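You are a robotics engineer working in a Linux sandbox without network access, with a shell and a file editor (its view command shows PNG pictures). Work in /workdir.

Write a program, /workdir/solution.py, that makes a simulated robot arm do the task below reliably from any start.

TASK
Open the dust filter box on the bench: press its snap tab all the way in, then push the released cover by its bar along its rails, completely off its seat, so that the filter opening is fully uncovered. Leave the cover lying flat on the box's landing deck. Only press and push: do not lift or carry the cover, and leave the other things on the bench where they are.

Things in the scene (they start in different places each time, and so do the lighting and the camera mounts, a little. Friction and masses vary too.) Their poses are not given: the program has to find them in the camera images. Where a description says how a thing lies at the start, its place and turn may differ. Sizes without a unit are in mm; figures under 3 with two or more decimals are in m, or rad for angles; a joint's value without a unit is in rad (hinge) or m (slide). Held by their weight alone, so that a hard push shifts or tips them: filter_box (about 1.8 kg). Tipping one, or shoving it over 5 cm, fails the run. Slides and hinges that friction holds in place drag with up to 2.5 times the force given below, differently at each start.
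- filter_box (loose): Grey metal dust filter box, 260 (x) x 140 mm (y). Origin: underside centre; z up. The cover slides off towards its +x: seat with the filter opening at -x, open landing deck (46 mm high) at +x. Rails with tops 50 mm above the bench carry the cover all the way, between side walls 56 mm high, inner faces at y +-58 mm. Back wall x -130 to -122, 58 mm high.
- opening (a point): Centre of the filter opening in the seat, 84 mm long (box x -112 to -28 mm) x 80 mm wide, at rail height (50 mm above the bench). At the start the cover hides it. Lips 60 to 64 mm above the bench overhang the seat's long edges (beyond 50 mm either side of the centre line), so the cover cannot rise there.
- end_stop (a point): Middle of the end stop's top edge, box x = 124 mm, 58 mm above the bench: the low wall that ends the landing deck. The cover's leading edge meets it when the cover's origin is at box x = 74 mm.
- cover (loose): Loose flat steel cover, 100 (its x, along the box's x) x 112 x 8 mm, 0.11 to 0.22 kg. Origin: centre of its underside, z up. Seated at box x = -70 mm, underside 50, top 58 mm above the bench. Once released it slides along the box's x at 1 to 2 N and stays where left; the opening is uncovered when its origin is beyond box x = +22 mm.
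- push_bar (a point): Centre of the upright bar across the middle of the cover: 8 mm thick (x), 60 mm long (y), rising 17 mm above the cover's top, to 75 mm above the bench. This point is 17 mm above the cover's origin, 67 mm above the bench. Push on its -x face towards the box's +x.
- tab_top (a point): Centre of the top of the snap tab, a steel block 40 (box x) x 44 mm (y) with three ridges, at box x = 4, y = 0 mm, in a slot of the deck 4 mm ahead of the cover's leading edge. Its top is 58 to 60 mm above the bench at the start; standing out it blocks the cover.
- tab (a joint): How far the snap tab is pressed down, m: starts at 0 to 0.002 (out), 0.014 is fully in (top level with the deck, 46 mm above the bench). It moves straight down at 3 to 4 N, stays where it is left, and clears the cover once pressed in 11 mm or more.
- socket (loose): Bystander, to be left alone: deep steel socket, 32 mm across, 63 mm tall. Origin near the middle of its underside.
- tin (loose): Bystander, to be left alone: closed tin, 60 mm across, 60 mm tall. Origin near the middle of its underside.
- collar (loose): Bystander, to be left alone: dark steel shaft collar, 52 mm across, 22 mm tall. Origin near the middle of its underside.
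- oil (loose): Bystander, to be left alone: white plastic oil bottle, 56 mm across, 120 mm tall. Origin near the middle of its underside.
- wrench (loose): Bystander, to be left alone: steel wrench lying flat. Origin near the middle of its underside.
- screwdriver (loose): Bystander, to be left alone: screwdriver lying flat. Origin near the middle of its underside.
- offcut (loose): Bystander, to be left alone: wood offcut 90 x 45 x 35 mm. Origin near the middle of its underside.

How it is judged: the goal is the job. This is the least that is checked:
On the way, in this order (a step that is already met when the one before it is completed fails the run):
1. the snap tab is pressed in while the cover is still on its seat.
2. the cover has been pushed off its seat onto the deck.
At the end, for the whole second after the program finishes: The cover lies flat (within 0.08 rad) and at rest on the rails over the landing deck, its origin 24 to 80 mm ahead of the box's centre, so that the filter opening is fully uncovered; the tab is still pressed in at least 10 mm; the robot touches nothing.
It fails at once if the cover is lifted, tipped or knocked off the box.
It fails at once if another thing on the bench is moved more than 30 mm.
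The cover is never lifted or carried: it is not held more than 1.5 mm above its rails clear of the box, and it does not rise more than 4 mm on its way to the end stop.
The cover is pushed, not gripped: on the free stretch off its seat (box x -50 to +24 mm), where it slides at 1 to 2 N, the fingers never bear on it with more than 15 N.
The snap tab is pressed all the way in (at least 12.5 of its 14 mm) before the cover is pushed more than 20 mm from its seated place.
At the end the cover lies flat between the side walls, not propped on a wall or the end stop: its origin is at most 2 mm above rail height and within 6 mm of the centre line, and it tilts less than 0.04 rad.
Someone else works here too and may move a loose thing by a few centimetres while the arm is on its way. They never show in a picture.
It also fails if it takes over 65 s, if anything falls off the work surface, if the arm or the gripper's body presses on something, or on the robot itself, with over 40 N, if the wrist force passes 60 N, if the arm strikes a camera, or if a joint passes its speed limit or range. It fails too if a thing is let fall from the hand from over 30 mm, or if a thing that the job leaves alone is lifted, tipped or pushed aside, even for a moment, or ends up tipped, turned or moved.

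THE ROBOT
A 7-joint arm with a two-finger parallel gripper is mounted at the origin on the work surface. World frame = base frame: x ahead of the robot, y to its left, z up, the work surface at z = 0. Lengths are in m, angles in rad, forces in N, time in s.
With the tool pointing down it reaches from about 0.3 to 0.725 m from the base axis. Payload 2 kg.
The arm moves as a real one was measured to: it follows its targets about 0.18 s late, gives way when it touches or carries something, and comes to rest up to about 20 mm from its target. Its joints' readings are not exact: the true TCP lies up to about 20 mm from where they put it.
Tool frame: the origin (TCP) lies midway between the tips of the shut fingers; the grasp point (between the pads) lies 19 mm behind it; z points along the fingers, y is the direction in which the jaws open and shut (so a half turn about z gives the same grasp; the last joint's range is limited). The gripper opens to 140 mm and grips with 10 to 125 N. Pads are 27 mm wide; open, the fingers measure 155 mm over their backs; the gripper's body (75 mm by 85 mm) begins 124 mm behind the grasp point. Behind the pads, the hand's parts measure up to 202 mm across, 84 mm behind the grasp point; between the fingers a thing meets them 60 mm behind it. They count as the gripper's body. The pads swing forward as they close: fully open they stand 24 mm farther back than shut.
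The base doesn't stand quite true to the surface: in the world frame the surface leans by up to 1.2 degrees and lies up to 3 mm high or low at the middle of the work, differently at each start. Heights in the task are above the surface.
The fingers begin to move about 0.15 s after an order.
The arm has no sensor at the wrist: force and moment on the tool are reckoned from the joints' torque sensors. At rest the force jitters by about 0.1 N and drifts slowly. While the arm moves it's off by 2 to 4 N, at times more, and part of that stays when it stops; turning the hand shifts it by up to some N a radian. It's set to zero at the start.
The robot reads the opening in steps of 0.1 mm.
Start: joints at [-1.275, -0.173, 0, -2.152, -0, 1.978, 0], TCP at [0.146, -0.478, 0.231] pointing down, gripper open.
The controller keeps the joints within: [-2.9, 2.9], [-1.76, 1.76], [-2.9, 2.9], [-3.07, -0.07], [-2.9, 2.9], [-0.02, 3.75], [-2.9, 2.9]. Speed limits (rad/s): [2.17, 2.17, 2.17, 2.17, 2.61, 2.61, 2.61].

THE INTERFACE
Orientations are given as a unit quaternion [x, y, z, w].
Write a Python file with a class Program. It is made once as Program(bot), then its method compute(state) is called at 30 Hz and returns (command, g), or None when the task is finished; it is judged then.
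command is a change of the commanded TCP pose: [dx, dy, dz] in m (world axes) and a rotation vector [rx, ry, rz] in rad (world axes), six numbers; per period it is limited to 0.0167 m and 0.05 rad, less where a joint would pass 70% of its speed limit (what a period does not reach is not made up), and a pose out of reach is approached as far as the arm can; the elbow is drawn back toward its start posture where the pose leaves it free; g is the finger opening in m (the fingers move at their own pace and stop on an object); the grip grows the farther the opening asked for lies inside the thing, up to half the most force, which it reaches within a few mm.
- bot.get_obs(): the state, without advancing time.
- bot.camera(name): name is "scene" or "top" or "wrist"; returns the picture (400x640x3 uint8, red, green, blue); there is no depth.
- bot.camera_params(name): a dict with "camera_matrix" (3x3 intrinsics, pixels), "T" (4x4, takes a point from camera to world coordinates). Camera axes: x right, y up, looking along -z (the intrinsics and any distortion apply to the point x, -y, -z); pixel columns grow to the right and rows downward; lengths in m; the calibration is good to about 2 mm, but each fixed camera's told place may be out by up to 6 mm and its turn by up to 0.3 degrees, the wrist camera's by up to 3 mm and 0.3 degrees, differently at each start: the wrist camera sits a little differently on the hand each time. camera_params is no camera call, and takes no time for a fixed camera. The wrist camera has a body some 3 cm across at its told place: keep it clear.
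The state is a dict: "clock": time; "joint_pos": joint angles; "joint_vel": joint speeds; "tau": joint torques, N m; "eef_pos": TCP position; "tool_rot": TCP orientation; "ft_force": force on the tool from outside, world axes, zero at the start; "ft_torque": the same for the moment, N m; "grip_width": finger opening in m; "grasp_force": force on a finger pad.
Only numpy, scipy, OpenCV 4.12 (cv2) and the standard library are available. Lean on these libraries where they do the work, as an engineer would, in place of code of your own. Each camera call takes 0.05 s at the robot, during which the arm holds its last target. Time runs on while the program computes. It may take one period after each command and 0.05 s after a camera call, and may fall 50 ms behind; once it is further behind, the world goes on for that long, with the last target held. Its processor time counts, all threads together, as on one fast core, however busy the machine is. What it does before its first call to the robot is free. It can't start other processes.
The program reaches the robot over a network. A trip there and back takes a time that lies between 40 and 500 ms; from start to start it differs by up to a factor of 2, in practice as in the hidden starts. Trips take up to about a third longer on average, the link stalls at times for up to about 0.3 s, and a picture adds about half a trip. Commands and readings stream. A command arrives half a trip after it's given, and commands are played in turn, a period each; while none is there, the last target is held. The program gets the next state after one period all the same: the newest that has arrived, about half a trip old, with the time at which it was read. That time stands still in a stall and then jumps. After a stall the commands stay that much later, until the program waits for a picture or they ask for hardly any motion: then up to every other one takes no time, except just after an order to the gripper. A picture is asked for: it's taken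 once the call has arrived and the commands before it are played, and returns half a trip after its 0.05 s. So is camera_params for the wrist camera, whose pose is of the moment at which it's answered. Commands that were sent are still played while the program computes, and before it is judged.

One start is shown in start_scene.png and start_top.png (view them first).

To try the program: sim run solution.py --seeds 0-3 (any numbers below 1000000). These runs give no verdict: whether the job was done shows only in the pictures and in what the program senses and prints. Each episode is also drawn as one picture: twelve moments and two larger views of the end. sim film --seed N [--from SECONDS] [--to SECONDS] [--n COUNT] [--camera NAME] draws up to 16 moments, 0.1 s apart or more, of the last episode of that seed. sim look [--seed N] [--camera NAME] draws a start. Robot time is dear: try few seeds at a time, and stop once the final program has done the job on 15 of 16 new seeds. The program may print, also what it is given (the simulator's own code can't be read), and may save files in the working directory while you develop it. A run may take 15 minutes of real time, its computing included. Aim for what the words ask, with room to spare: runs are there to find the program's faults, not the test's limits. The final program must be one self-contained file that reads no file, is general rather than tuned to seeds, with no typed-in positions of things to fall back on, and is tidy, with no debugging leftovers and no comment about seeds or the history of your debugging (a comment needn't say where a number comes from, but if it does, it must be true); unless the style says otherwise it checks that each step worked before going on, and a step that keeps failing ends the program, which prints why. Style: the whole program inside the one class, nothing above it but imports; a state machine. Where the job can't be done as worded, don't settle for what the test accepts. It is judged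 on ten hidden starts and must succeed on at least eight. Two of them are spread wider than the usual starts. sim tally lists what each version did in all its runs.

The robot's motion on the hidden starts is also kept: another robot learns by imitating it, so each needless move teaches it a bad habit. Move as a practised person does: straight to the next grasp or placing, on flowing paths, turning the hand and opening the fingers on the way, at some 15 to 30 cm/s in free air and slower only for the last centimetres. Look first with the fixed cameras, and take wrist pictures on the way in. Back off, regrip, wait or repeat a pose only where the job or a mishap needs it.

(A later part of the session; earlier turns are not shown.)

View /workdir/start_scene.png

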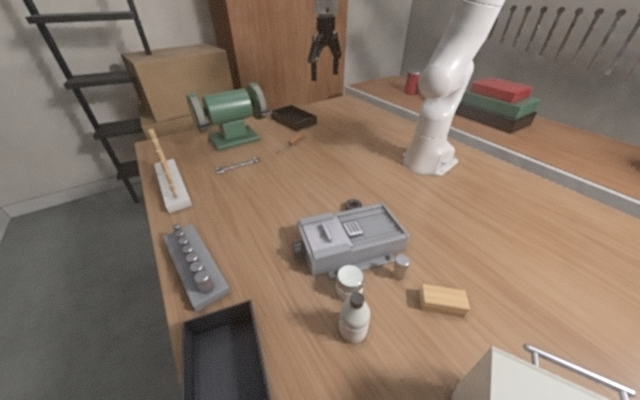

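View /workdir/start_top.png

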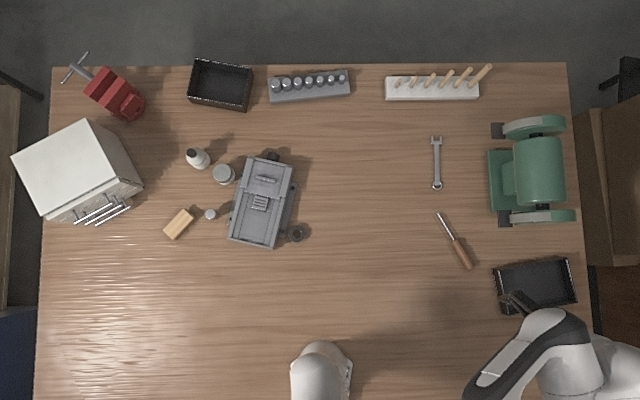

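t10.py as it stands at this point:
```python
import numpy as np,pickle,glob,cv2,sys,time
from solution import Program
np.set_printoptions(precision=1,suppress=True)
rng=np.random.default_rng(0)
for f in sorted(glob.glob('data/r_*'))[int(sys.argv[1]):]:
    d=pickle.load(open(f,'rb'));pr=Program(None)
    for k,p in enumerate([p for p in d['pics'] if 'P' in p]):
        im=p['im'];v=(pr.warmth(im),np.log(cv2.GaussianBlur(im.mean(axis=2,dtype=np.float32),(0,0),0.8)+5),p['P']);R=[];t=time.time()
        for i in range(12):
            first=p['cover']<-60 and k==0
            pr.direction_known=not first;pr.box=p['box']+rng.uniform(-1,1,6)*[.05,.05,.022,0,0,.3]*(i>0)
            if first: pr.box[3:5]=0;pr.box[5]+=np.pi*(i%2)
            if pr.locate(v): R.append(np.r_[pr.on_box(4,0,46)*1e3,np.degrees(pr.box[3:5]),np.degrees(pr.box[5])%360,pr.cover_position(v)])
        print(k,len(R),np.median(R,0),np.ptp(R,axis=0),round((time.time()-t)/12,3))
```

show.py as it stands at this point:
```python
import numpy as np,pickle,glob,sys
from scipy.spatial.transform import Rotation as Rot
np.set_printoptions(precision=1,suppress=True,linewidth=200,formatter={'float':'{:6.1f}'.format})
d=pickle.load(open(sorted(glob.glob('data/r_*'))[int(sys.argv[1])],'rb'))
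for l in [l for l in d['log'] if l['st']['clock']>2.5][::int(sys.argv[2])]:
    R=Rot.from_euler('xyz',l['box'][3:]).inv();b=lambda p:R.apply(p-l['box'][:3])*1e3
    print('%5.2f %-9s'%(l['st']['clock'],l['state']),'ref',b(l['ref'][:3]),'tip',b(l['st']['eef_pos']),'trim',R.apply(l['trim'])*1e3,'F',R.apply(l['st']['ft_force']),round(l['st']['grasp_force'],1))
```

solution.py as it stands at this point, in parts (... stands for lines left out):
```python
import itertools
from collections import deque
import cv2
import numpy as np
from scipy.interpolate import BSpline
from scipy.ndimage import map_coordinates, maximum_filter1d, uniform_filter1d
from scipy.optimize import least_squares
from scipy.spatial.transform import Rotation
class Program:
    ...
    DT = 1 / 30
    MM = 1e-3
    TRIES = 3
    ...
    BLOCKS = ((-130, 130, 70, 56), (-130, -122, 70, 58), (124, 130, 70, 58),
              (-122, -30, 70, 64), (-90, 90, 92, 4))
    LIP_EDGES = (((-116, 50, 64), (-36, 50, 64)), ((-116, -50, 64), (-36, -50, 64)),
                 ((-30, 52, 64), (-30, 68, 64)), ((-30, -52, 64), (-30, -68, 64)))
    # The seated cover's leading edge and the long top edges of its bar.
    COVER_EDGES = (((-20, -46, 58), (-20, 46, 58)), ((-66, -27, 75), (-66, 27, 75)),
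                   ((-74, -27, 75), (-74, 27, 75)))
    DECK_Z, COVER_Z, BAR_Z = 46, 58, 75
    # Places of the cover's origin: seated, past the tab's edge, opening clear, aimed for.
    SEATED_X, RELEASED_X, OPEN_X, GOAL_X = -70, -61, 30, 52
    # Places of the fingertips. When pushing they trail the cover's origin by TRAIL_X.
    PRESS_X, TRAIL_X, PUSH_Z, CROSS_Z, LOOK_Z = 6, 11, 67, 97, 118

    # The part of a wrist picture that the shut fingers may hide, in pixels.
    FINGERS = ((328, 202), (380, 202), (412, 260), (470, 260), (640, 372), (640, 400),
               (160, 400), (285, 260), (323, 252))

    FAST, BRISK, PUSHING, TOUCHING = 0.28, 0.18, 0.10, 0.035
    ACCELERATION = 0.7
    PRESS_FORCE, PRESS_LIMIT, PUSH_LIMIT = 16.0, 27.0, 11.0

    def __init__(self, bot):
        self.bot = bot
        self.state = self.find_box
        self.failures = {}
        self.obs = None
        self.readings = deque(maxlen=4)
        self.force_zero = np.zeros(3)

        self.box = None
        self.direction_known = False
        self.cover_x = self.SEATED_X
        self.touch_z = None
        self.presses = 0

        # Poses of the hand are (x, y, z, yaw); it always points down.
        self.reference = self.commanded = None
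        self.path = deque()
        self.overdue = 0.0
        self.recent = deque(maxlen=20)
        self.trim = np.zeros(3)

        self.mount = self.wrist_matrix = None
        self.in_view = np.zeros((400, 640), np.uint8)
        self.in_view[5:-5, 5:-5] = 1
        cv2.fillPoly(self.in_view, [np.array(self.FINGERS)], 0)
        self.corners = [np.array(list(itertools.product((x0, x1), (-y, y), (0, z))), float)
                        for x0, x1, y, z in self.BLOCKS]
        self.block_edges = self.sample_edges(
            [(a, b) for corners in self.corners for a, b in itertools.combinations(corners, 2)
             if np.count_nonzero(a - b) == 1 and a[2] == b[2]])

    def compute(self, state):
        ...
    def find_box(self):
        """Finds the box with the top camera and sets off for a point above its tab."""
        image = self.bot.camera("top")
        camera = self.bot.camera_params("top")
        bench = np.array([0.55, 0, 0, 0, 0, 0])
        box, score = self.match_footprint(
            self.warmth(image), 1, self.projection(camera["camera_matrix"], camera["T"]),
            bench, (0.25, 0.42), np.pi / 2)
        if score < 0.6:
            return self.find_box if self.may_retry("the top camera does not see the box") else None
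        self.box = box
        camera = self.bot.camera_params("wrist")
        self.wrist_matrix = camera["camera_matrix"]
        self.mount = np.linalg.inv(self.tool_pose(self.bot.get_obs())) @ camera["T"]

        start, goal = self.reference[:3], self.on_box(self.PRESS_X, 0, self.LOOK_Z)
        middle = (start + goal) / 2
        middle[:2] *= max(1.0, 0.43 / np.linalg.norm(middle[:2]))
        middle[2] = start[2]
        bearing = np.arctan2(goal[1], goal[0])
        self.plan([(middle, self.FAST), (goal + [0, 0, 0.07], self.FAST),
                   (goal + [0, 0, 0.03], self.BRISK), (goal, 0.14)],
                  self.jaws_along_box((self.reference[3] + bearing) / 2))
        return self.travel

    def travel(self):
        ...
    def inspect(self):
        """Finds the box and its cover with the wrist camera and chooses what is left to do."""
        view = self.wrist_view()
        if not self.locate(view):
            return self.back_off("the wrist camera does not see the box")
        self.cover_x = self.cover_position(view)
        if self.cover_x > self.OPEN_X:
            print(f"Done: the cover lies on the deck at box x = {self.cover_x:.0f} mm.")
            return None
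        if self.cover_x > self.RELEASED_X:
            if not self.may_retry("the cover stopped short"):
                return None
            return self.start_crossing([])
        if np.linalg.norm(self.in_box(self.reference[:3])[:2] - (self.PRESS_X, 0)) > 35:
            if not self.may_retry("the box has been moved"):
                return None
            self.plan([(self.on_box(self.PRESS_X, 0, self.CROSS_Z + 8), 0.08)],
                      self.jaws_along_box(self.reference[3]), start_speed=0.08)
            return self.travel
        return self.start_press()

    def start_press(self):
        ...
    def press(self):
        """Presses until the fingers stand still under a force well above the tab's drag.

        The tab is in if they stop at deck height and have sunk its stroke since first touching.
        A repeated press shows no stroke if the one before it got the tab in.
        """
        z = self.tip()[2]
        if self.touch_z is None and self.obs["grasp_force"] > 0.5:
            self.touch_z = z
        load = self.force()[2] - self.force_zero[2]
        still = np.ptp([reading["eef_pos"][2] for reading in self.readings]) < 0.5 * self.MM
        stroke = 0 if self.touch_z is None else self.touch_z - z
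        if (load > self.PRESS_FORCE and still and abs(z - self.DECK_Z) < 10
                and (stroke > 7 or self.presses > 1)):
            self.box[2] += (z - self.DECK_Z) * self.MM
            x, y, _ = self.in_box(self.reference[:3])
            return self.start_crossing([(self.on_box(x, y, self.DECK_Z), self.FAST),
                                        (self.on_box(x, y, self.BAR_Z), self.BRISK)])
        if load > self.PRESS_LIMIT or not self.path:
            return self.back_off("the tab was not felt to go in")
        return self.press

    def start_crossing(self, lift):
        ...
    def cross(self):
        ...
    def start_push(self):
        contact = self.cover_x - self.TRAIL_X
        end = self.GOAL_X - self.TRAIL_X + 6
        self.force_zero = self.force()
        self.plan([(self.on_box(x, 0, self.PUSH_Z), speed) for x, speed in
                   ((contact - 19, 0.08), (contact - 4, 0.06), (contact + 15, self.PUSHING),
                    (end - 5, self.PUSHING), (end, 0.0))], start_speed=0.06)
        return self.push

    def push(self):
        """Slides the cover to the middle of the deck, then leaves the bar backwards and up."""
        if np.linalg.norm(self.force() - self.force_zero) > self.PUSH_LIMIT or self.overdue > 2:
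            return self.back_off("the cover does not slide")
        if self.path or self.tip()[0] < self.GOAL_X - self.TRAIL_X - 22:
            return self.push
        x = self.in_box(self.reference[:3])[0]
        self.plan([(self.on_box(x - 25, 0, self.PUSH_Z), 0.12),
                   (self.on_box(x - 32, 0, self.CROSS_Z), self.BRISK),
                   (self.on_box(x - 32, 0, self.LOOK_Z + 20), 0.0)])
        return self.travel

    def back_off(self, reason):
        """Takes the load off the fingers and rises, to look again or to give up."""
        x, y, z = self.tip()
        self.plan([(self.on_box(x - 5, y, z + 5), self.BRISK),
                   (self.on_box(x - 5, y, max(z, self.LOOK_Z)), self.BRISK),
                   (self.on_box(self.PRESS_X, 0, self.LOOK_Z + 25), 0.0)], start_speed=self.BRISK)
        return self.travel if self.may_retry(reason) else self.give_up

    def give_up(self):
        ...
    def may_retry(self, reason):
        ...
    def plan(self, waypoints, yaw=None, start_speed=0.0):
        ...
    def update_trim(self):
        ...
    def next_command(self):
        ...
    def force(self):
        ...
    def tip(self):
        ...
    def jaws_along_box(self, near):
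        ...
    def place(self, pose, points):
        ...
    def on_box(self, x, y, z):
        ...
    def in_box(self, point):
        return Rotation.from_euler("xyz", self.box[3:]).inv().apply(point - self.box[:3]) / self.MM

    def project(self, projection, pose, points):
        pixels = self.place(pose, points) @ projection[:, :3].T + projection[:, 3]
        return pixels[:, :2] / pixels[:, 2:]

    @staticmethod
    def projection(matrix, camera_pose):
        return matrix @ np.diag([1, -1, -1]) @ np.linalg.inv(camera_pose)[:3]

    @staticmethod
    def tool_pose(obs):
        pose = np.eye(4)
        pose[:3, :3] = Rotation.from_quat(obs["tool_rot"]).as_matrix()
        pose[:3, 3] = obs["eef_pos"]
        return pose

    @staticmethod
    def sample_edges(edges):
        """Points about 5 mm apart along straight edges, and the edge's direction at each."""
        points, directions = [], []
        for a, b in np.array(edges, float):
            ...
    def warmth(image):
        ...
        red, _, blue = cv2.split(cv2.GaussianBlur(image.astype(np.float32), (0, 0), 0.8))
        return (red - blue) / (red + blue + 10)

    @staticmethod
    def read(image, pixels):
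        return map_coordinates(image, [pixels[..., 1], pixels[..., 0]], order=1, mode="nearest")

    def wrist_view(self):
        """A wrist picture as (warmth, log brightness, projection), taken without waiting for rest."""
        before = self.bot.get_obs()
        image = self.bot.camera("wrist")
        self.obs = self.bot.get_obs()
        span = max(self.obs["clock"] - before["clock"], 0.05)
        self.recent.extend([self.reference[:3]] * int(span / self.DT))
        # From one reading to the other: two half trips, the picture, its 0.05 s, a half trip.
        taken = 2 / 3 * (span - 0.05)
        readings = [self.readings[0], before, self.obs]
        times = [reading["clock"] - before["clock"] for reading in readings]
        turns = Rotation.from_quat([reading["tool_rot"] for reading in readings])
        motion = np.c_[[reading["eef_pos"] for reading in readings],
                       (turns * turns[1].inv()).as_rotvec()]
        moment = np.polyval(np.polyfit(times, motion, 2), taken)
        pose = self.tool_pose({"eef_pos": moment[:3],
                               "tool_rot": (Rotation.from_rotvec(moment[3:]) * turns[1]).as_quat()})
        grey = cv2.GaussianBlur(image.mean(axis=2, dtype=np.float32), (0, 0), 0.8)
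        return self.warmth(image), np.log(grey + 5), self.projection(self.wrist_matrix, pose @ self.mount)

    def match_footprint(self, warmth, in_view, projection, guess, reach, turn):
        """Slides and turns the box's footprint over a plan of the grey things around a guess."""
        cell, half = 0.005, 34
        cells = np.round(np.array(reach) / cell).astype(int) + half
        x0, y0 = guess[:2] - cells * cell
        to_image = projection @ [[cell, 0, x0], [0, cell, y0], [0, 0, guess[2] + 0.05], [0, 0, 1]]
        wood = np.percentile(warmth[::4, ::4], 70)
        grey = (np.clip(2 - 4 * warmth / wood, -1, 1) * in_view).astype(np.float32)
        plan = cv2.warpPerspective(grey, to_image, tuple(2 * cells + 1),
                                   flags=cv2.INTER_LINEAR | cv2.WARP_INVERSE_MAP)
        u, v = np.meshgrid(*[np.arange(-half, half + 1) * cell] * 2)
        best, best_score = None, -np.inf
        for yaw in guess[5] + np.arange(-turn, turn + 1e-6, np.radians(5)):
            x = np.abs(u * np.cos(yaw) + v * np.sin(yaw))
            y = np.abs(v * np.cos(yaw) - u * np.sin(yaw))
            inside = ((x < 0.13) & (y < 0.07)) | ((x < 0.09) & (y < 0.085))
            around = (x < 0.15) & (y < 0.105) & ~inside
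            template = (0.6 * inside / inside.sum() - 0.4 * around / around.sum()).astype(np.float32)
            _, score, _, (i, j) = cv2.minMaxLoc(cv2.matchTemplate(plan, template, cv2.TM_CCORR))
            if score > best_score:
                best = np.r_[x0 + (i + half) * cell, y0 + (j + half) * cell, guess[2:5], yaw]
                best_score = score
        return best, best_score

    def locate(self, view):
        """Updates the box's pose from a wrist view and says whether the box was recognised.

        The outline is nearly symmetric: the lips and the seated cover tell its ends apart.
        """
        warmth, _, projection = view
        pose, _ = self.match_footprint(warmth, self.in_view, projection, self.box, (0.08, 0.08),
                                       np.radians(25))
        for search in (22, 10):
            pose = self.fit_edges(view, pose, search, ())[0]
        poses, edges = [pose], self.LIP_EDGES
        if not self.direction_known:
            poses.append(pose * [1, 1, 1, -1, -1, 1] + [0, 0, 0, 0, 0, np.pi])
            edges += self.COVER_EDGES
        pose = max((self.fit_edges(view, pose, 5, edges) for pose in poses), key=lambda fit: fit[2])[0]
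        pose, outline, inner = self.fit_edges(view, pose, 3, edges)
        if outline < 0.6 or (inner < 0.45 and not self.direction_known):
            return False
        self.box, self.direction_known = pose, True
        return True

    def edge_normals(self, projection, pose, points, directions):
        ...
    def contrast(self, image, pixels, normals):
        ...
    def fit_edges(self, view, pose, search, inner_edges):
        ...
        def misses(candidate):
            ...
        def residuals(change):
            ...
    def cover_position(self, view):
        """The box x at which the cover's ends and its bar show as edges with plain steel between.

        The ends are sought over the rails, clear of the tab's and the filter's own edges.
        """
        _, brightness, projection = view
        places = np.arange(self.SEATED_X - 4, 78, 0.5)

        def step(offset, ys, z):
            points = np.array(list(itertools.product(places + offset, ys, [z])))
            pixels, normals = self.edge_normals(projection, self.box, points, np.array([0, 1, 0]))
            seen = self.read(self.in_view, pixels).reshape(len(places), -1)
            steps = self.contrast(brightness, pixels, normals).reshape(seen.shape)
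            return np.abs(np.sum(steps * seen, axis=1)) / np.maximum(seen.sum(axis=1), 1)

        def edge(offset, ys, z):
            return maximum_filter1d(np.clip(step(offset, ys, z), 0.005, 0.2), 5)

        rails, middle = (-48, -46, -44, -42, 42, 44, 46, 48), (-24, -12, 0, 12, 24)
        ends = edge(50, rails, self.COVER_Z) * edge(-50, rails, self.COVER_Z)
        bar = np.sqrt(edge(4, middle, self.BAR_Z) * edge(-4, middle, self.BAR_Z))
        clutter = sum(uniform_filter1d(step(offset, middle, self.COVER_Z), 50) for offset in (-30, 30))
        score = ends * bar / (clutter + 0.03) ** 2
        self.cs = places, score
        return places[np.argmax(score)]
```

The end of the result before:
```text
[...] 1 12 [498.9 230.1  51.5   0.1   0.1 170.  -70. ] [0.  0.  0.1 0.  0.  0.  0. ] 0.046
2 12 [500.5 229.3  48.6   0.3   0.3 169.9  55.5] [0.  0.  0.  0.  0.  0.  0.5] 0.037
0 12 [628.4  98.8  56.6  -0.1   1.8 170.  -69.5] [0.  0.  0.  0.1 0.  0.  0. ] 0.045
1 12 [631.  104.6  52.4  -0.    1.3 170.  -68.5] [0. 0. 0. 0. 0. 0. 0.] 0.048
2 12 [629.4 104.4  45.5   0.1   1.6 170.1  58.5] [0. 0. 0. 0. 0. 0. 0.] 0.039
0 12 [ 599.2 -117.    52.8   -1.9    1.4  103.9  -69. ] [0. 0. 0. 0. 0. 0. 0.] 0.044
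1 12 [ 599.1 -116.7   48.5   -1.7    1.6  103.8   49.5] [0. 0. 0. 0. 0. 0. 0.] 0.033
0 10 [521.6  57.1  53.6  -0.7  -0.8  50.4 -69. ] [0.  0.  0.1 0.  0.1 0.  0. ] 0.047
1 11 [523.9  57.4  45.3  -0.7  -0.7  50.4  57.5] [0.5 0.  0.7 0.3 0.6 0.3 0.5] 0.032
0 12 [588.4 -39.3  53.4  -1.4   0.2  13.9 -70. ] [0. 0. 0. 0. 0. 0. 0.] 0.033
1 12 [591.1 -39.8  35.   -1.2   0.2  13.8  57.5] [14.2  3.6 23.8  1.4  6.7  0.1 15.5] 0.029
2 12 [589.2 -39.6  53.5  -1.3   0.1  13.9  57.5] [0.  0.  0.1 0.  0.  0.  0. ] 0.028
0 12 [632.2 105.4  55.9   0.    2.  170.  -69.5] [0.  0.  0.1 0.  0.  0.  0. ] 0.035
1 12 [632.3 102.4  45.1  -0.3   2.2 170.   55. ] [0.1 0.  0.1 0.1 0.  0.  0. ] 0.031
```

```bash
cd /workdir; python - <<'E'
s=open('solution.py').read()
def rep(a,b):
    global s
    assert a in s,a
    s=s.replace(a,b)
rep("for search in (22, 10):","for search in (30, 18, 9):")
rep("outline < 0.6 or","outline < 0.7 or")
rep("        self.cs = places, score\n","")
rep('''        camera = self.bot.camera_params("wrist")
''','''        asked = self.bot.get_obs()["clock"]
        camera = self.bot.camera_params("wrist")
        self.obs = self.bot.get_obs()
        self.half_trip = (self.obs["clock"] - asked) / 2
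''')
rep('''np.linalg.inv(self.tool_pose(self.bot.get_obs())) @ camera["T"]''','''np.linalg.solve(
            self.matrix(self.obs["eef_pos"], Rotation.from_quat(self.obs["tool_rot"])), camera["T"])''')
rep("self.mount = self.wrist_matrix = None","self.mount = self.intrinsics = self.half_trip = None")
s=s.replace("self.wrist_matrix","self.intrinsics")
rep('''    def tool_pose(obs):
        pose = np.eye(4)
        pose[:3, :3] = Rotation.from_quat(obs["tool_rot"]).as_matrix()
        pose[:3, 3] = obs["eef_pos"]
        return pose
''','''    def matrix(position, rotation):
        return np.r_[np.c_[rotation.as_matrix(), position], [[0, 0, 0, 1]]]
''')
rep("def projection(matrix, camera_pose):\n        return matrix @","def projection(intrinsics, camera_pose):\n        return intrinsics @")
a=s.index("    def wrist_view");b=s.index("    def match_footprint")
s=s[:a]+'''    def wrist_view(self):
        """A wrist picture as (warmth, log brightness, projection), taken on the move.

        The hand's pose is interpolated to the moment of the picture. A stall of the link
        leaves that moment in doubt, so the picture is then taken once more.
        """
        for _ in range(2):
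            before = self.bot.get_obs()
            image = self.bot.camera("wrist")
            self.obs = self.bot.get_obs()
            span = self.obs["clock"] - before["clock"]
            self.recent.extend([self.reference[:3]] * int(span / self.DT))
            if 0 < span < 3 * self.half_trip + 0.17:
                break
        taken = span - 0.05 - min(self.half_trip, (span - 0.05) / 3)
        readings = [self.readings[0], before, self.obs]
        times = [reading["clock"] - before["clock"] for reading in readings]
        turns = Rotation.from_quat([reading["tool_rot"] for reading in readings])
        motion = np.c_[[reading["eef_pos"] for reading in readings],
                       (turns * turns[1].inv()).as_rotvec()]
        moment = np.polyval(np.polyfit(times, motion, 2), taken)
        hand = self.matrix(moment[:3], Rotation.from_rotvec(moment[3:]) * turns[1])
        grey = cv2.GaussianBlur(image.mean(axis=2, dtype=np.float32), (0, 0), 0.8)
        return (self.warmth(image), np.log(grey + 5),
                self.projection(self.intrinsics, hand @ self.mount))

'''+s[b:]
rep('''            self.touch_z = z
''','''            self.touch_z = self.in_box(self.readings[-2]["eef_pos"])[2]
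''')
rep('''        if (load > self.PRESS_FORCE and still and abs(z - self.DECK_Z) < 10
                and (stroke > 7 or self.presses > 1)):
            self.box[2] += (z - self.DECK_Z) * self.MM
''','''        above_deck = z - self.DECK_Z
        sunk = (stroke > 8 and abs(above_deck) < 12) or (self.presses > 1 and abs(above_deck) < 6)
        if load > self.PRESS_FORCE and still and sunk:
            self.box[2] += above_deck * self.MM
''')
rep('''        if np.linalg.norm(self.force() - self.force_zero) > self.PUSH_LIMIT or self.overdue > 2:
''','''        force = self.force() - self.force_zero
        resistance = -force[:2] @ [np.cos(self.box[5]), np.sin(self.box[5])]
        if resistance > self.PUSH_LIMIT or force[2] > self.LEAN_LIMIT or self.overdue > 2:
''')
rep("PRESS_FORCE, PRESS_LIMIT, PUSH_LIMIT = 16.0, 27.0, 11.0","PRESS_FORCE, PRESS_LIMIT, PUSH_LIMIT, LEAN_LIMIT = 16.0, 27.0, 8.0, 10.0")
open('solution.py','w').write(s)
E
python t10.py 3; cat solution.py dev_tail.py > dev.py; sim run dev.py --seeds 116,135,105,130,6,7
```

```text
0 11 [ 599.2 -117.    52.8   -1.9    1.4  103.9  -69. ] [0.  0.  0.1 0.  0.  0.  0. ] 0.039
1 12 [ 599.1 -116.7   48.5   -1.7    1.6  103.8   49.5] [0. 0. 0. 0. 0. 0. 0.] 0.032
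0 9 [521.6  57.2  53.6  -0.7  -0.8  50.4 -69. ] [0.  0.  0.1 0.  0.  0.  0. ] 0.039
1 11 [523.9  57.4  45.3  -0.7  -0.7  50.4  57.5] [0. 0. 0. 0. 0. 0. 0.] 0.044
0 12 [588.4 -39.3  53.4  -1.4   0.2  13.9 -70. ] [0. 0. 0. 0. 0. 0. 0.] 0.055
1 12 [591.1 -39.8  34.9  -1.2   0.2  13.8  57.5] [0. 0. 0. 0. 0. 0. 0.] 0.06
2 12 [589.2 -39.6  53.5  -1.3   0.1  13.9  57.5] [0.  0.  0.1 0.  0.  0.  0. ] 0.056
0 12 [632.2 105.4  55.9   0.    2.  170.  -69.5] [0.  0.  0.  0.1 0.1 0.  0. ] 0.074
1 12 [632.3 102.4  45.1  -0.3   2.2 170.   55. ] [0.1 0.  0.1 0.  0.  0.  0. ] 0.058
seed 116: ran (12.21 s, 0.12 s of it while the program computed)
  peaks (forces smoothed over 0.04 s; joint_speed as a share of its limit): {'wrist_N': 26.15, 'joint_speed': 0.41}
  printed:
    top [620. 115.] -10 0.8
    3.94 inspect          True [634.2 106.1  55.3] [ -0.1   2.3 170. ] [0.92 0.93] tip [ 16.  -4. 126.] moved 25 in 0.23 cpu 0.064
    cover -69.0
    5.77 pressed [ 7.7  2.2 46. ] dz 0.1 touch 15.7
    10.80 inspect          True [631.8 104.   56.6] [ -0.    1.5 170. ] [0.88 0.86] tip [  8.  -4. 135.] moved 6 in 0.18 cpu 0.048
    cover 53.5
    Done: the cover lies on the deck at box x = 54 mm.
    over bar z>=92, back x -103, push z 61..71 y -11..7 end x 43 Fmax 3.9 pad 0.4
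seed 135: ran (10.17 s)
  peaks (forces smoothed over 0.04 s; joint_speed as a share of its limit): {'wrist_N': 20.37, 'joint_speed': 0.41}
  printed:
    top [ 605. -185.] -5 0.8
    3.04 inspect          True [ 608.3 -199.1   53.2] [  3.    0.3 176.7] [0.86 1.  ] tip [  6. -10. 132.] moved 19 in 0.15 cpu 0.052
    cover -68.5
    4.58 pressed [ 9.1  0.8 46. ] dz 1.0 touch 15.4
    8.83 inspect          True [ 608.6 -198.8   50.9] [  2.4   0.2 176.8] [0.87 0.78] tip [  9.   3. 131.] moved 32 in 0.22 cpu 0.040
    cover 55.5
    Done: the cover lies on the deck at box x = 56 mm.
    over bar z>=92, back x -98, push z 63..70 y -2..2 end x 42 Fmax 2.7 pad 0.2
seed 105: ran (11.06 s, 0.06 s of it while the program computed)
  peaks (forces smoothed over 0.04 s; joint_speed as a share of its limit): {'wrist_N': 18.07, 'joint_speed': 0.31}
  printed:
    top [585. 260.] 90 0.8
    4.22 inspect          True [599.6 255.   54.4] [-1.3  0.7 90.5] [0.84 1.  ] tip [ 14.  18. 130.] moved 23 in 0.22 cpu 0.079
    cover -71.0
    5.74 pressed [ 4.1  2.5 46. ] dz -0.7 touch 14.7
    9.73 inspect          True [596.3 252.3  56.7] [-0.8  0.2 90.6] [0.97 0.82] tip [ 20.  -9. 128.] moved 23 in 0.15 cpu 0.041
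    cover 63.5
    Done: the cover lies on the deck at box x = 64 mm.
    over bar z>=92, back x -103, push z 65..67 y -2..13 end x 50 Fmax 4.5 pad 0.2
seed 130: ran (9.71 s, 0.12 s of it while the program computed)
  peaks (forces smoothed over 0.04 s; joint_speed as a share of its limit): {'wrist_N': 24.11, 'joint_speed': 0.19}
  printed:
    top [ 440. -185.] 75 0.83
    2.55 inspect          True [ 450.7 -195.7   52.7] [-0.8  1.2 72.8] [0.83 1.  ] tip [ 17.  14. 135.] moved 22 in 0.16 cpu 0.058
    cover -69.0
    4.30 pressed [ 6.2  2.3 46. ] dz -0.7 touch 15.1
    8.32 inspect          True [ 451.5 -196.4   51.5] [-0.6  0.3 72.7] [0.97 0.66] tip [ 15.  -0. 130.] moved 23 in 0.15 cpu 0.057
    cover 56.5
    Done: the cover lies on the deck at box x = 56 mm.
    over bar z>=91, back x -100, push z 64..67 y -6..8 end x 44 Fmax 3.8 pad 0.3
seed 6: ran (10.37 s, 0.07 s of it while the program computed)
  peaks (forces smoothed over 0.04 s; joint_speed as a share of its limit): {'wrist_N': 24.38, 'joint_speed': 0.2}
  printed:
    top [ 445. -120.] 65 0.82
    3.08 inspect          True [ 457.  -121.9   59.7] [-0.4  1.5 66.7] [0.97 0.68] tip [  6.  15. 108.] moved 22 in 0.15 cpu 0.056
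    cover -70.5
    4.84 pressed [ 6.3  1.  46. ] dz -5.8 touch 14.7
    8.97 inspect          True [ 457.1 -122.9   55. ] [-0.3  1.1 66.7] [0.97 0.55] tip [ 18. -12. 125.] moved 30 in 0.19 cpu 0.056
    cover 53.5
    Done: the cover lies on the deck at box x = 54 mm.
    over bar z>=92, back x -100, push z 66..68 y -2..10 end x 43 Fmax 4.4 pad 0.3
seed 7: ran (11.07 s, 0.05 s of it while the program computed)
  peaks (forces smoothed over 0.04 s; joint_speed as a share of its limit): {'wrist_N': 21.22, 'joint_speed': 0.28}
  printed:
    top [570. 140.] 40 0.81
    4.00 inspect          True [583.6 129.3  59.9] [-1.1 -1.7 39.9] [0.96 0.97] tip [  4.  17. 108.] moved 19 in 0.13 cpu 0.048
    cover -71.0
    5.64 pressed [ 5.8  0.9 46. ] dz -4.3 touch 15.6
    9.69 inspect          True [584.3 129.4  58. ] [-1.  -1.3 39.8] [0.97 0.55] tip [ 23.  -6. 131.] moved 22 in 0.15 cpu 0.048
    cover 55.5
    Done: the cover lies on the deck at box x = 56 mm.
    over bar z>=93, back x -99, push z 64..69 y -0..7 end x 47 Fmax 4.2 pad 1.8
seed 6 drawn, picture: /workdir/pics/film_18_6.png
seed 7 drawn, picture: /workdir/pics/film_18_7.png
seed 105 drawn, picture: /workdir/pics/film_18_105.png
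seed 116 drawn, picture: /workdir/pics/film_18_116.png
seed 130 drawn, picture: /workdir/pics/film_18_130.png
seed 135 drawn, picture: /workdir/pics/film_18_135.png
6 run
```

```bash
cd /workdir; sed -i 's/= -70, -61, 30, 52/= -70, -61, 30, 48/; s/self.LOOK_Z + 25), 0.0)/self.LOOK_Z + 45), 0.0)/' solution.py
mk(){ cat solution.py dev_tail.py > $1; cat >> $1; }
mk fa.py <<'E'
_D=Program
class Program(_D):
    def match_footprint(s,*a):
        b,sc=super().match_footprint(*a)
        if s.mount is None: b=b+[0.04,0.02,0,0,0,0.25]
        return b,sc
E
mk fb.py <<'E'
_D=Program
class Program(_D):
    def start_press(s):
        if s.presses==0: s.box[:3]=s.on_box(40,0,0)
        return super().start_press()
E
mk fc.py <<'E'
_D=Program
class Program(_D):
    n=0
    def start_press(s):
        if s.presses==0: s.box[:3]=s.on_box(-35,0,0)
        return super().start_press()
    def start_push(s):
        s.n+=1; s.GOAL_X=-10 if s.n==1 else 48
        return super().start_push()
E
mk fd.py <<'E'
_D=Program
class Program(_D):
    n=0
    def start_press(s):
        s.n+=1
        if s.n==1: return s.start_crossing([])
        return super().start_press()
E
sim run fa.py --seeds 8,9; sim run fb.py --seeds 10; sim run fc.py --seeds 11; sim run fd.py --seeds 12
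```

```text
seed 8: ran (13.18 s, 0.16 s of it while the program computed)
  peaks (forces smoothed over 0.04 s; joint_speed as a share of its limit): {'wrist_N': 23.36, 'joint_speed': 0.29}
  printed:
    top [535. 215.] -40 0.82
    4.68 inspect          True [548.3 222.2  55.8] [  0.    1.5 141. ] [0.95 0.98] tip [-25. -29. 103.] moved 21 in 0.22 cpu 0.060
    cover -71.0
    Trying again: the box has been moved.
    5.42 inspect          True [548.9 220.5  52.1] [  0.    1.2 141.4] [0.94 1.  ] tip [ -9. -15. 107.] moved 16 in 0.22 cpu 0.055
    cover -69.0
    7.22 pressed [ 1.3  1.2 46. ] dz -1.4 touch 15.2
    11.78 inspect          True [548.7 221.1  54.1] [ -0.1   1.  141. ] [0.96 1.  ] tip [  5.  -1. 131.] moved 1 in 0.22 cpu 0.055
    cover 46.0
    Done: the cover lies on the deck at box x = 46 mm.
    over bar z>=94, back x -103, push z 65..68 y -9..2 end x 39 Fmax 2.7 pad 0.3
seed 9: ran (13.6 s, 0.12 s of it while the program computed)
  peaks (forces smoothed over 0.04 s; joint_speed as a share of its limit): {'wrist_N': 16.76, 'joint_speed': 0.37}
  printed:
    top [610. -50.] -40 0.84
    3.58 inspect          True [613.4 -58.2  50. ] [  0.4   1.1 138.9] [0.92 1.  ] tip [ -8. -42. 132.] moved 22 in 0.20 cpu 0.059
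    cover 19.0
    Trying again: the cover stopped short.
    3.58 pressed [ -8.1 -41.7 132.1] dz 4.1 touch None
    6.28 inspect          True [610.4 -58.9  51. ] [  0.6   1.1 139.1] [0.97 1.  ] tip [  4.  -4. 130.] moved 26 in 0.18 cpu 0.043
    cover -69.5
    8.11 pressed [ 8.9  1.2 46. ] dz -0.6 touch 12.7
    12.19 inspect          True [610.4 -58.8  52.5] [  0.6   1.4 139.1] [0.97 1.  ] tip [  5.  -2. 127.] moved 26 in 0.18 cpu 0.060
    cover 47.5
    Done: the cover lies on the deck at box x = 48 mm.
    over bar z>=96, back x -99, push z 66..68 y -6..2 end x 38 Fmax 4.3 pad 0.7
seed 8 drawn, picture: /workdir/pics/film_20_8.png
seed 9 drawn, picture: /workdir/pics/film_20_9.png
2 run
seed 10: ran (15.32 s, 0.05 s of it while the program computed)
  peaks (forces smoothed over 0.04 s; joint_speed as a share of its limit): {'wrist_N': 34.94, 'joint_speed': 0.21}
  printed:
    top [ 500. -105.] 25 0.84
    3.18 inspect          True [ 513.4 -119.9   50.4] [-0.5  0.6 26.1] [0.96 0.85] tip [  1.  20. 133.] moved 37 in 0.34 cpu 0.058
    cover -70.0
    Trying again: the tab was not felt to go in.
    6.85 inspect          True [ 512.3 -123.    49.4] [-0.8  0.4 26.1] [0.98 0.94] tip [ 54.  -5. 157.] moved 52 in 0.33 cpu 0.048
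    cover -69.5
    Trying again: the box has been moved.
    8.03 inspect          True [ 512.6 -121.7   52.3] [-0.8  0.4 26.2] [0.97 0.68] tip [  9.   1. 104.] moved 19 in 0.25 cpu 0.055
    cover -70.0
    9.68 pressed [ 2.6  5.7 46. ] dz -0.3 touch 14.2
    13.93 inspect          True [ 513.3 -123.2   45.7] [-0.6  0.4 26.1] [0.97 0.52] tip [ 17.  -0. 140.] moved 47 in 0.32 cpu 0.044
    cover 48.5
    Done: the cover lies on the deck at box x = 48 mm.
    over bar z>=94, back x -100, push z 65..68 y -4..8 end x 41 Fmax 4.4 pad 0.5
seed 10 drawn, picture: /workdir/pics/film_21_10.png
1 run
seed 11: ran (16.67 s, 0.12 s of it while the program computed)
  peaks (forces smoothed over 0.04 s; joint_speed as a share of its limit): {'wrist_N': 32.84, 'joint_speed': 0.29}
  printed:
    top [505.  95.] 5 0.85
    3.56 inspect          True [529.5  87.   43.8] [-1.2 -1.9  4.4] [0.96 1.  ] tip [-15.   6. 139.] moved 26 in 0.21 cpu 0.064
    cover -71.0
    Trying again: the tab was not felt to go in.
    6.27 inspect          True [529.4  87.8  53.3] [-1.3 -1.8  4.5] [0.96 1.  ] tip [-24.  -3. 144.] moved 27 in 0.18 cpu 0.040
    cover -67.0
    Trying again: the box has been moved.
    7.20 inspect          True [529.5  87.9  48.9] [-1.3 -1.7  4.4] [0.95 0.96] tip [-11.   2. 114.] moved 13 in 0.17 cpu 0.048
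    cover -67.0
    8.83 pressed [ 3.   1.3 46. ] dz -0.6 touch 13.3
    12.34 inspect          True [529.2  88.2  52.1] [-1.2 -1.6  4.5] [0.96 0.86] tip [-40.  -2. 127.] moved 25 in 0.17 cpu 0.040
    cover -3.0
    Trying again: the cover stopped short.
    12.34 pressed [-39.9  -1.7 127. ] dz 3.8 touch 9.0
    15.27 inspect          True [530.2  87.8  47. ] [-1.3 -1.5  4.5] [0.97 0.55] tip [ 19.  -1. 135.] moved 34 in 0.22 cpu 0.048
    cover 56.0
    Done: the cover lies on the deck at box x = 56 mm.
    over bar z>=93, back x -99, push z 64..135 y -2..3 end x 43 Fmax 3.6 pad 1.2
seed 11 drawn, picture: /workdir/pics/film_22_11.png
1 run
seed 12: ran (16.92 s, 0.12 s of it while the program computed)
  peaks (forces smoothed over 0.04 s; joint_speed as a share of its limit): {'wrist_N': 22.73, 'joint_speed': 0.31}
  printed:
    top [455. 220.] 30 0.84
    4.18 inspect          True [465.4 217.8  55.3] [-2.  -0.9 31.4] [0.94 0.81] tip [ -2.   5. 112.] moved 20 in 0.15 cpu 0.064
    cover -69.0
    4.18 pressed [ -2.5   4.9 111.7] dz 9.3 touch None
    7.96 inspect          True [555.7 272.8  54.5] [-1.6 -0.7 30.5] [0.91 0.5 ] tip [-89.  -4. 129.] moved 23 in 0.16 cpu 0.056
    cover -67.0
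    Trying again: the box has been moved.
    9.47 inspect          True [555.2 272.8  55.2] [-1.8 -1.2 30.4] [0.93 0.65] tip [ -7.   1. 104.] moved 13 in 0.15 cpu 0.053
    cover -66.5
    11.34 pressed [ 1.4  0.1 46. ] dz -3.7 touch 13.3
    15.52 inspect          True [556.4 273.2  52.9] [-1.9 -1.3 30.4] [0.95 0.67] tip [ 20.  -1. 132.] moved 32 in 0.21 cpu 0.051
    cover 50.5
    Done: the cover lies on the deck at box x = 50 mm.
    over bar z>=93, back x -100, push z 46..97 y -5..1 end x 41 Fmax 22.6 pad 11.0
seed 12 drawn, picture: /workdir/pics/film_23_12.png
1 run
```

```bash
cd /workdir; python show.py -1 3 | awk '$2=="push"' | cut -c1-150; python - <<'E'
import numpy as np,pickle,glob,cv2
from scipy.spatial.transform import Rotation as Rot
np.set_printoptions(precision=1,suppress=True,linewidth=200)
F=sorted(glob.glob('data/r_*'))
for f in F[3:]:
    d=pickle.load(open(f,'rb'));L=[l for l in d['log'] if l['state']=='push'][:66]
    ax=lambda l:np.array([np.cos(l['box'][5]),np.sin(l['box'][5]),0])
    r=np.array([-(l['st']['ft_force'])@ax(l) for l in L]);z=-L[0]['zero']@ax(L[0])
    print(f[-8:],'zero %.1f'%z,r[:len(r)//6*6].reshape(-1,6).mean(1),np.array([l['st']['grasp_force'] for l in L])[:len(r)//6*6].reshape(-1,6).mean(1))
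    if any(abs(p.get('cover',0)-19)<.1 for p in d['pics']): cv2.imwrite('m.png',d['pics'][1]['im'][...,::-1])
E
```

View /workdir/m.png

```text
 4.93 push      ref [ -98.1    0.0   85.7] tip [ -60.1    0.5   92.6] trim [   0.2   -1.0   -1.3] F [  -2.0    1.4    0.9] 0.0
 5.03 push      ref [ -97.9    0.0   77.8] tip [ -76.9   -0.1   92.5] trim [   0.2   -1.0   -1.3] F [  -1.7    1.4    1.1] 0.0
 5.13 push      ref [ -96.1   -0.0   70.3] tip [ -89.8   -1.3   90.4] trim [   0.2   -0.8   -1.3] F [  -2.0    1.0    0.6] 0.0
 5.23 push      ref [ -91.4   -0.0   67.0] tip [ -96.9   -2.1   84.9] trim [   0.2   -0.4   -1.3] F [  -2.2    2.2    1.4] 0.0
 5.33 push      ref [ -84.7   -0.0   67.0] tip [ -99.9   -1.5   77.8] trim [   0.4   -0.1   -1.3] F [  -2.3    1.8   -0.7] 0.0
 5.43 push      ref [ -77.8   -0.0   67.0] tip [ -99.9   -0.6   71.7] trim [   0.8    0.1   -1.3] F [  -3.0    1.6    0.7] 0.0
 5.53 push      ref [ -69.9   -0.0   67.0] tip [ -97.6    0.1   67.3] trim [   0.9    0.1   -1.3] F [  -2.1    0.6    0.4] 0.0
 5.63 push      ref [ -61.0    0.0   67.0] tip [ -94.5    0.2   64.5] trim [   0.9    0.1   -1.0] F [  -2.1    1.1   -0.2] 0.0
 5.73 push      ref [ -51.7    0.0   67.0] tip [ -88.8    0.1   63.9] trim [   0.9    0.1   -0.4] F [  -2.3    1.8   -1.6] 0.0
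 5.83 push      ref [ -42.1   -0.0   67.0] tip [ -80.9   -0.0   64.4] trim [   0.9    0.1    0.2] F [  -5.0    1.1   -0.5] 0.0
 5.93 push      ref [ -32.3    0.0   67.0] tip [ -74.6   -0.6   64.1] trim [   0.9    0.1    0.4] F [  -9.4    1.4    7.7] 4.1
 6.03 push      ref [ -22.4   -0.0   67.0] tip [ -68.3   -1.0   64.0] trim [   0.9    0.1    0.4] F [  -6.5    1.4    3.5] 2.9
 6.13 push      ref [ -12.5    0.0   67.0] tip [ -60.2   -1.1   64.0] trim [   0.9    0.1    0.4] F [  -6.4    1.3    4.0] 2.8
 6.23 push      ref [  -2.6   -0.0   67.0] tip [ -50.8   -1.0   63.9] trim [   0.9    0.1    0.4] F [  -8.6    0.5    3.0] 2.8
 6.33 push      ref [   7.3    0.0   67.0] tip [ -40.9   -0.8   63.9] trim [   0.9    0.1    0.4] F [  -7.9   -0.1    1.7] 2.7
 6.42 push      ref [  17.2    0.0   67.0] tip [ -31.6   -0.7   63.8] trim [   0.9    0.1    0.4] F [  -6.2   -1.0    2.0] 2.7
 6.53 push      ref [  27.0    0.0   67.0] tip [ -20.8   -0.6   63.8] trim [   0.9    0.1    0.4] F [  -8.0    0.0    2.7] 2.7
 6.63 push      ref [  36.9    0.0   67.0] tip [ -10.9   -0.5   63.7] trim [   0.9    0.1    0.4] F [  -7.6   -0.3    3.3] 2.7
 6.73 push      ref [  42.6    0.0   67.0] tip [  -1.1   -0.3   63.7] trim [   0.9    0.1    0.4] F [  -6.5    0.5    4.0] 2.7
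 6.83 push      ref [  43.0    0.0   67.0] tip [   8.6   -0.1   63.6] trim [   0.9    0.1    0.4] F [  -6.4    0.2    3.2] 2.6
12.54 push      ref [ -99.1   -0.0   85.6] tip [ -64.5   -3.3   96.4] trim [   2.0    3.8    0.8] F [  -1.2    2.0    1.2] 0.0
12.64 push      ref [ -98.9   -0.0   77.7] tip [ -80.8   -2.4   93.8] trim [   2.0    4.3    0.8] F [  -2.1    3.1   -1.0] 0.0
12.74 push      ref [ -97.1   -0.0   70.2] tip [ -91.7   -1.4   89.2] trim [   2.0    4.7    0.8] F [  -2.6    2.9    0.2] 0.0
12.84 push      ref [ -92.3   -0.0   67.0] tip [ -96.7   -0.4   83.6] trim [   2.0    4.8    0.8] F [  -0.9    2.5   -0.1] 0.0
12.88 push      ref [ -85.6    0.0   67.0] tip [ -97.6   -0.1   81.5] trim [   2.0    4.8    0.8] F [  -1.2    2.7    0.3] 0.0
13.04 push      ref [ -78.6   -0.0   67.0] tip [ -98.9    0.9   72.0] trim [   2.0    4.7    0.8] F [  -1.4    2.7    0.2] 0.0
13.14 push      ref [ -70.6   -0.0   67.0] tip [ -97.9    1.2   67.5] trim [   2.0    4.5    0.8] F [  -2.2    3.5    0.5] 0.0
13.24 push      ref [ -61.6   -0.0   67.0] tip [ -96.4    1.5   64.7] trim [   2.0    4.2    1.1] F [  -2.7    3.0    0.5] 0.0
13.34 push      ref [ -52.2   -0.0   67.0] tip [ -91.8    1.6   64.4] trim [   2.0    3.9    1.6] F [  -3.3    3.3   -0.1] 0.0
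13.43 push      ref [ -42.6   -0.0   67.0] tip [ -84.6    1.5   65.0] trim [   2.0    3.6    2.1] F [  -2.5    2.7    0.5] 0.0
13.54 push      ref [ -32.7   -0.0   67.0] tip [ -74.1    1.3   65.6] trim [   2.0    3.3    2.4] F [  -2.2    2.5    0.4] 0.0
13.64 push      ref [ -22.8   -0.0   67.0] tip [ -63.4    1.0   65.5] trim [   2.0    3.1    2.6] F [  -2.3    1.1    1.6] 0.2
13.74 push      ref [ -12.9   -0.0   67.0] tip [ -52.1    0.8   65.3] trim [   2.0    2.9    3.0] F [  -2.6    1.4    1.1] 0.2
13.84 push      ref [  -2.9    0.0   67.0] tip [ -41.6    0.7   65.0] trim [   2.0    2.8    3.4] F [  -2.5    1.7    0.8] 0.2
13.94 push      ref [   7.0    0.0   67.0] tip [ -31.7    0.7   64.9] trim [   2.0    2.6    3.8] F [  -1.8    1.0    1.8] 0.2
14.04 push      ref [  17.0    0.0   67.0] tip [ -21.9    0.6   64.9] trim [   2.0    2.5    4.2] F [  -2.2    1.9    0.5] 0.1
14.14 push      ref [  26.9    0.0   67.0] tip [ -12.1    0.5   65.0] trim [   2.0    2.4    4.6] F [  -2.3    2.1    1.3] 0.1
14.24 push      ref [  36.8    0.0   67.0] tip [  -2.2    0.3   65.2] trim [   2.0    2.3    5.0] F [  -2.4    1.6   -1.2] 0.1
14.34 push      ref [  42.6    0.0   67.0] tip [   7.7    0.1   65.5] trim [   2.0    2.2    5.3] F [  -2.0    1.5    0.2] 0.1
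4089.pkl zero 0.4 [-0.1  0.4  1.1  0.2  1.   1.9  2.6  1.6  1.9] [0.  0.  0.  0.  0.2 0.2 0.2 0.2 0.2]
7714.pkl zero 0.2 [-0.4  1.3  1.4  1.5  3.3  1.7  2.2  2.3  1.2] [0.  0.  0.  0.  0.  0.1 0.2 0.2 0.2]
1992.pkl zero -1.5 [-1.3 -1.8 -3.5 -2.3 -2.8 -1.4 -0.8 -2.6 -1.7 -1.8] [0.  0.  0.  0.  0.  0.  0.2 0.2 0.2 0.2]
7611.pkl zero -0.3 [0.4 2.  0.8 0.8 0.8 1.7 1.3 2.4 2.1 1.4] [0.  0.  0.  0.  0.  0.3 0.1 0.1 0.2 0.2]
7918.pkl zero -1.0 [ 0.   1.1  0.2 -0.5  0.6  0.8  0.8  0.7 -0.6  0.1] [0.  0.  0.  0.  0.2 0.1 0.1 0.1 0.1 0.2]
8243.pkl zero -2.3 [-0.7 -1.1 -1.2 -0.8 -0.6 -0.3 -0.9 -1.1 -0.9] [0.  0.  0.  0.1 0.2 0.1 0.2 0.2 0.2]
2477.pkl zero 0.3 [0.9 2.1 2.7 2.3 1.8 2.6 1.4 1.9 0.9] [0.  0.  0.  0.  0.1 0.1 0.2 0.2 0.2]
6102.pkl zero 0.4 [0.8 1.6 0.6 0.9 0.9 1.6 1.9 2.3 2.  1.1] [0.  0.  0.  0.  0.  0.1 0.2 0.1 0.2 0.2]
1186.pkl zero -0.3 [0.3 0.9 2.1 1.9 1.5 2.6 2.8 2.7 1.6] [0.  0.  0.  0.  0.2 0.3 0.2 0.3 0.3]
0756.pkl zero -1.1 [0.3 1.1 0.  0.4 0.6 0.8 1.1 2.2 1.4] [0.  0.  0.  0.  0.3 0.2 0.2 0.2 0.2]
5606.pkl zero 0.8 [1.4 2.8 1.2 3.2 2.3 1.1 1.6 2.6 1.5] [0.  0.  0.  0.  0.  0.2 0.2 0.2 0.2]
7969.pkl zero 0.1 [-0.7 -0.6  0.9  0.5  0.1 -0.2  1.3 -0.3  0.5  0.9  1. ] [0.  0.  0.  0.  0.  0.  0.  0.  0.  0.2 0.1]
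2770.pkl zero 0.4 [2.4 1.4 1.7 1.3 1.9 2.  1.6 1.9 2.1] [0.  0.  0.  0.  0.  0.3 0.2 0.2 0.2]
5082.pkl zero 1.6 [ 0.5 -1.1 -0.4 -0.1  0.6  1.2  0.3 -0.3  0.9  0.7  1.3] [0.  0.  0.  0.  0.3 0.1 0.1 0.  0.  0.  0. ]
1219.pkl zero 2.4 [1.7 2.  2.4 2.3 4.5 7.1 7.9 7.  8.  6.6 2.2] [0.  0.  0.  0.  0.6 3.2 2.8 2.7 2.7 2.6 0. ]
```

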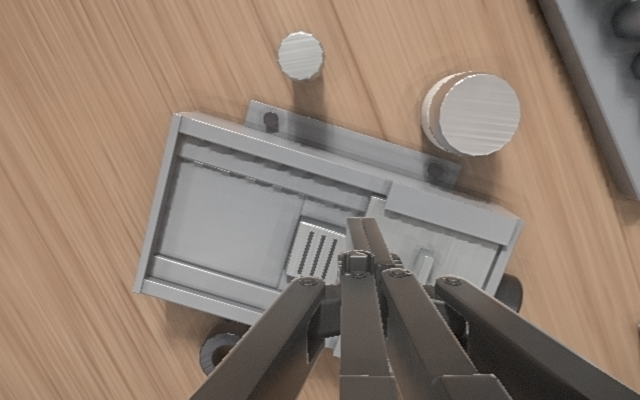

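```bash
cd /workdir; python - <<'E'
s=open('solution.py').read()
def rep(a,b):
    global s
    assert a in s,a
    s=s.replace(a,b)
rep('''        self.cover_x = self.cover_position(view)
''','''        if self.pushed:
            self.cover_x = self.cover_position(view)
''')
rep("        self.presses = 0\n","        self.presses = 0\n        self.pushed = False\n")
rep('''        end = self.GOAL_X - self.TRAIL_X + 6
''','''        end = self.GOAL_X - self.TRAIL_X + 6
        self.pushed = True
''')
rep('''        force = self.force() - self.force_zero
        resistance = -force[:2] @ [np.cos(self.box[5]), np.sin(self.box[5])]
        if resistance > self.PUSH_LIMIT or force[2] > self.LEAN_LIMIT or self.overdue > 2:
''','''        load = np.linalg.norm(self.force() - self.force_zero)
        # A blocked cover drags the box along at little force; the pads feel that before the wrist.
        blocked = min(reading["grasp_force"] for reading in self.readings) > self.PAD_LIMIT
        if blocked or load > self.PUSH_LIMIT or self.overdue > 2:
''')
rep("PUSH_LIMIT, LEAN_LIMIT = 16.0, 27.0, 8.0, 10.0","PUSH_LIMIT, PAD_LIMIT = 16.0, 27.0, 11.0, 1.7")
rep('''        self.plan([(self.on_box(x - 5, y, z + 5), self.BRISK),
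                   (self.on_box(x - 5, y, max(z, self.LOOK_Z)), self.BRISK),
                   (self.on_box(self.PRESS_X, 0, self.LOOK_Z + 45), 0.0)], start_speed=self.BRISK)
''','''        self.reference = np.r_[self.on_box(x - 3, y, z + 3), self.reference[3]]
        self.plan([(self.on_box(x - 8, y, max(z, self.LOOK_Z) + 10), self.BRISK),
                   (self.on_box(self.PRESS_X, 0, self.LOOK_Z + 45), 0.0)])
''')
open('solution.py','w').write(s)
E
mk(){ cat solution.py dev_tail.py > $1; cat >> $1; }
mk fd.py <<'E'
_D=Program
class Program(_D):
    n=0
    def start_press(s):
        s.n+=1
        if s.n==1: return s.start_crossing([])
        return super().start_press()
E
sim run fd.py --seeds 12
cat > t11.py <<'E'
import numpy as np,pickle,glob,cv2,sys
from solution import Program
class P(Program):
    def fit_edges(s,v,p,k,e):
        r=super().fit_edges(v,p,k,e)
        if k==5:s.r.append(round(float(r[2]),2))
        return r
for f in sorted(glob.glob('data/r_*'))[int(sys.argv[1]):]:
    d=pickle.load(open(f,'rb'));pr=P(None);pr.r=[];p=[p for p in d['pics'] if 'P' in p][0]
    im=p['im'];v=(pr.warmth(im),np.log(cv2.GaussianBlur(im.mean(axis=2,dtype=np.float32),(0,0),0.8)+5),p['P'])
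    pr.box=p['guess'];print(pr.locate(v),sorted(pr.r),end='; ')
E
python t11.py 0
```

```text
seed 12: ran (14.57 s, 0.05 s of it while the program computed)
  peaks (forces smoothed over 0.04 s; joint_speed as a share of its limit): {'wrist_N': 18.58, 'joint_speed': 0.27}
  printed:
    top [455. 220.] 30 0.84
    4.18 inspect          True [465.4 217.8  55.3] [-2.  -0.9 31.4] [0.94 0.81] tip [ -2.   5. 112.] moved 20 in 0.15 cpu 0.059
    4.18 pressed [ -2.5   4.9 111.7] dz 9.3 touch None
    Trying again: the cover does not slide.
    7.14 inspect          True [485.2 227.6  54.7] [-1.8 -1.4 30.9] [0.93 0.92] tip [-23.   7. 162.] moved 20 in 0.16 cpu 0.032
    cover -66.5
    9.11 pressed [ 1.9  1.3 46. ] dz -4.2 touch 13.3
    13.19 inspect          True [485.8 228.8  52.3] [-1.7 -1.1 30.8] [0.94 0.85] tip [ 17.  -2. 134.] moved 27 in 0.22 cpu 0.048
    cover 50.0
    Done: the cover lies on the deck at box x = 50 mm.
    over bar z>=93, back x -101, push z 46..98 y -6..3 end x 41 Fmax 20.5 pad 9.0
seed 12 drawn, picture: /workdir/pics/film_24_12.png
1 run
True [0.34, 0.81]; True [0.12, 0.6]; True [0.02, 0.55]; True [0.11, 0.95]; True [0.08, 0.98]; True [0.42, 0.88]; True [0.04, 0.72]; True [0.27, 0.95]; True [0.09, 1.0]; True [0.02, 1.0]; True [0.0, 0.69]; True [0.34, 0.75]; True [0.5, 0.97]; True [0.06, 0.97]; True [0.3, 0.84]; True [0.47, 0.81]; True [0.39, 0.98]; True [0.11, 0.84]; True [0.11, 0.84];
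```

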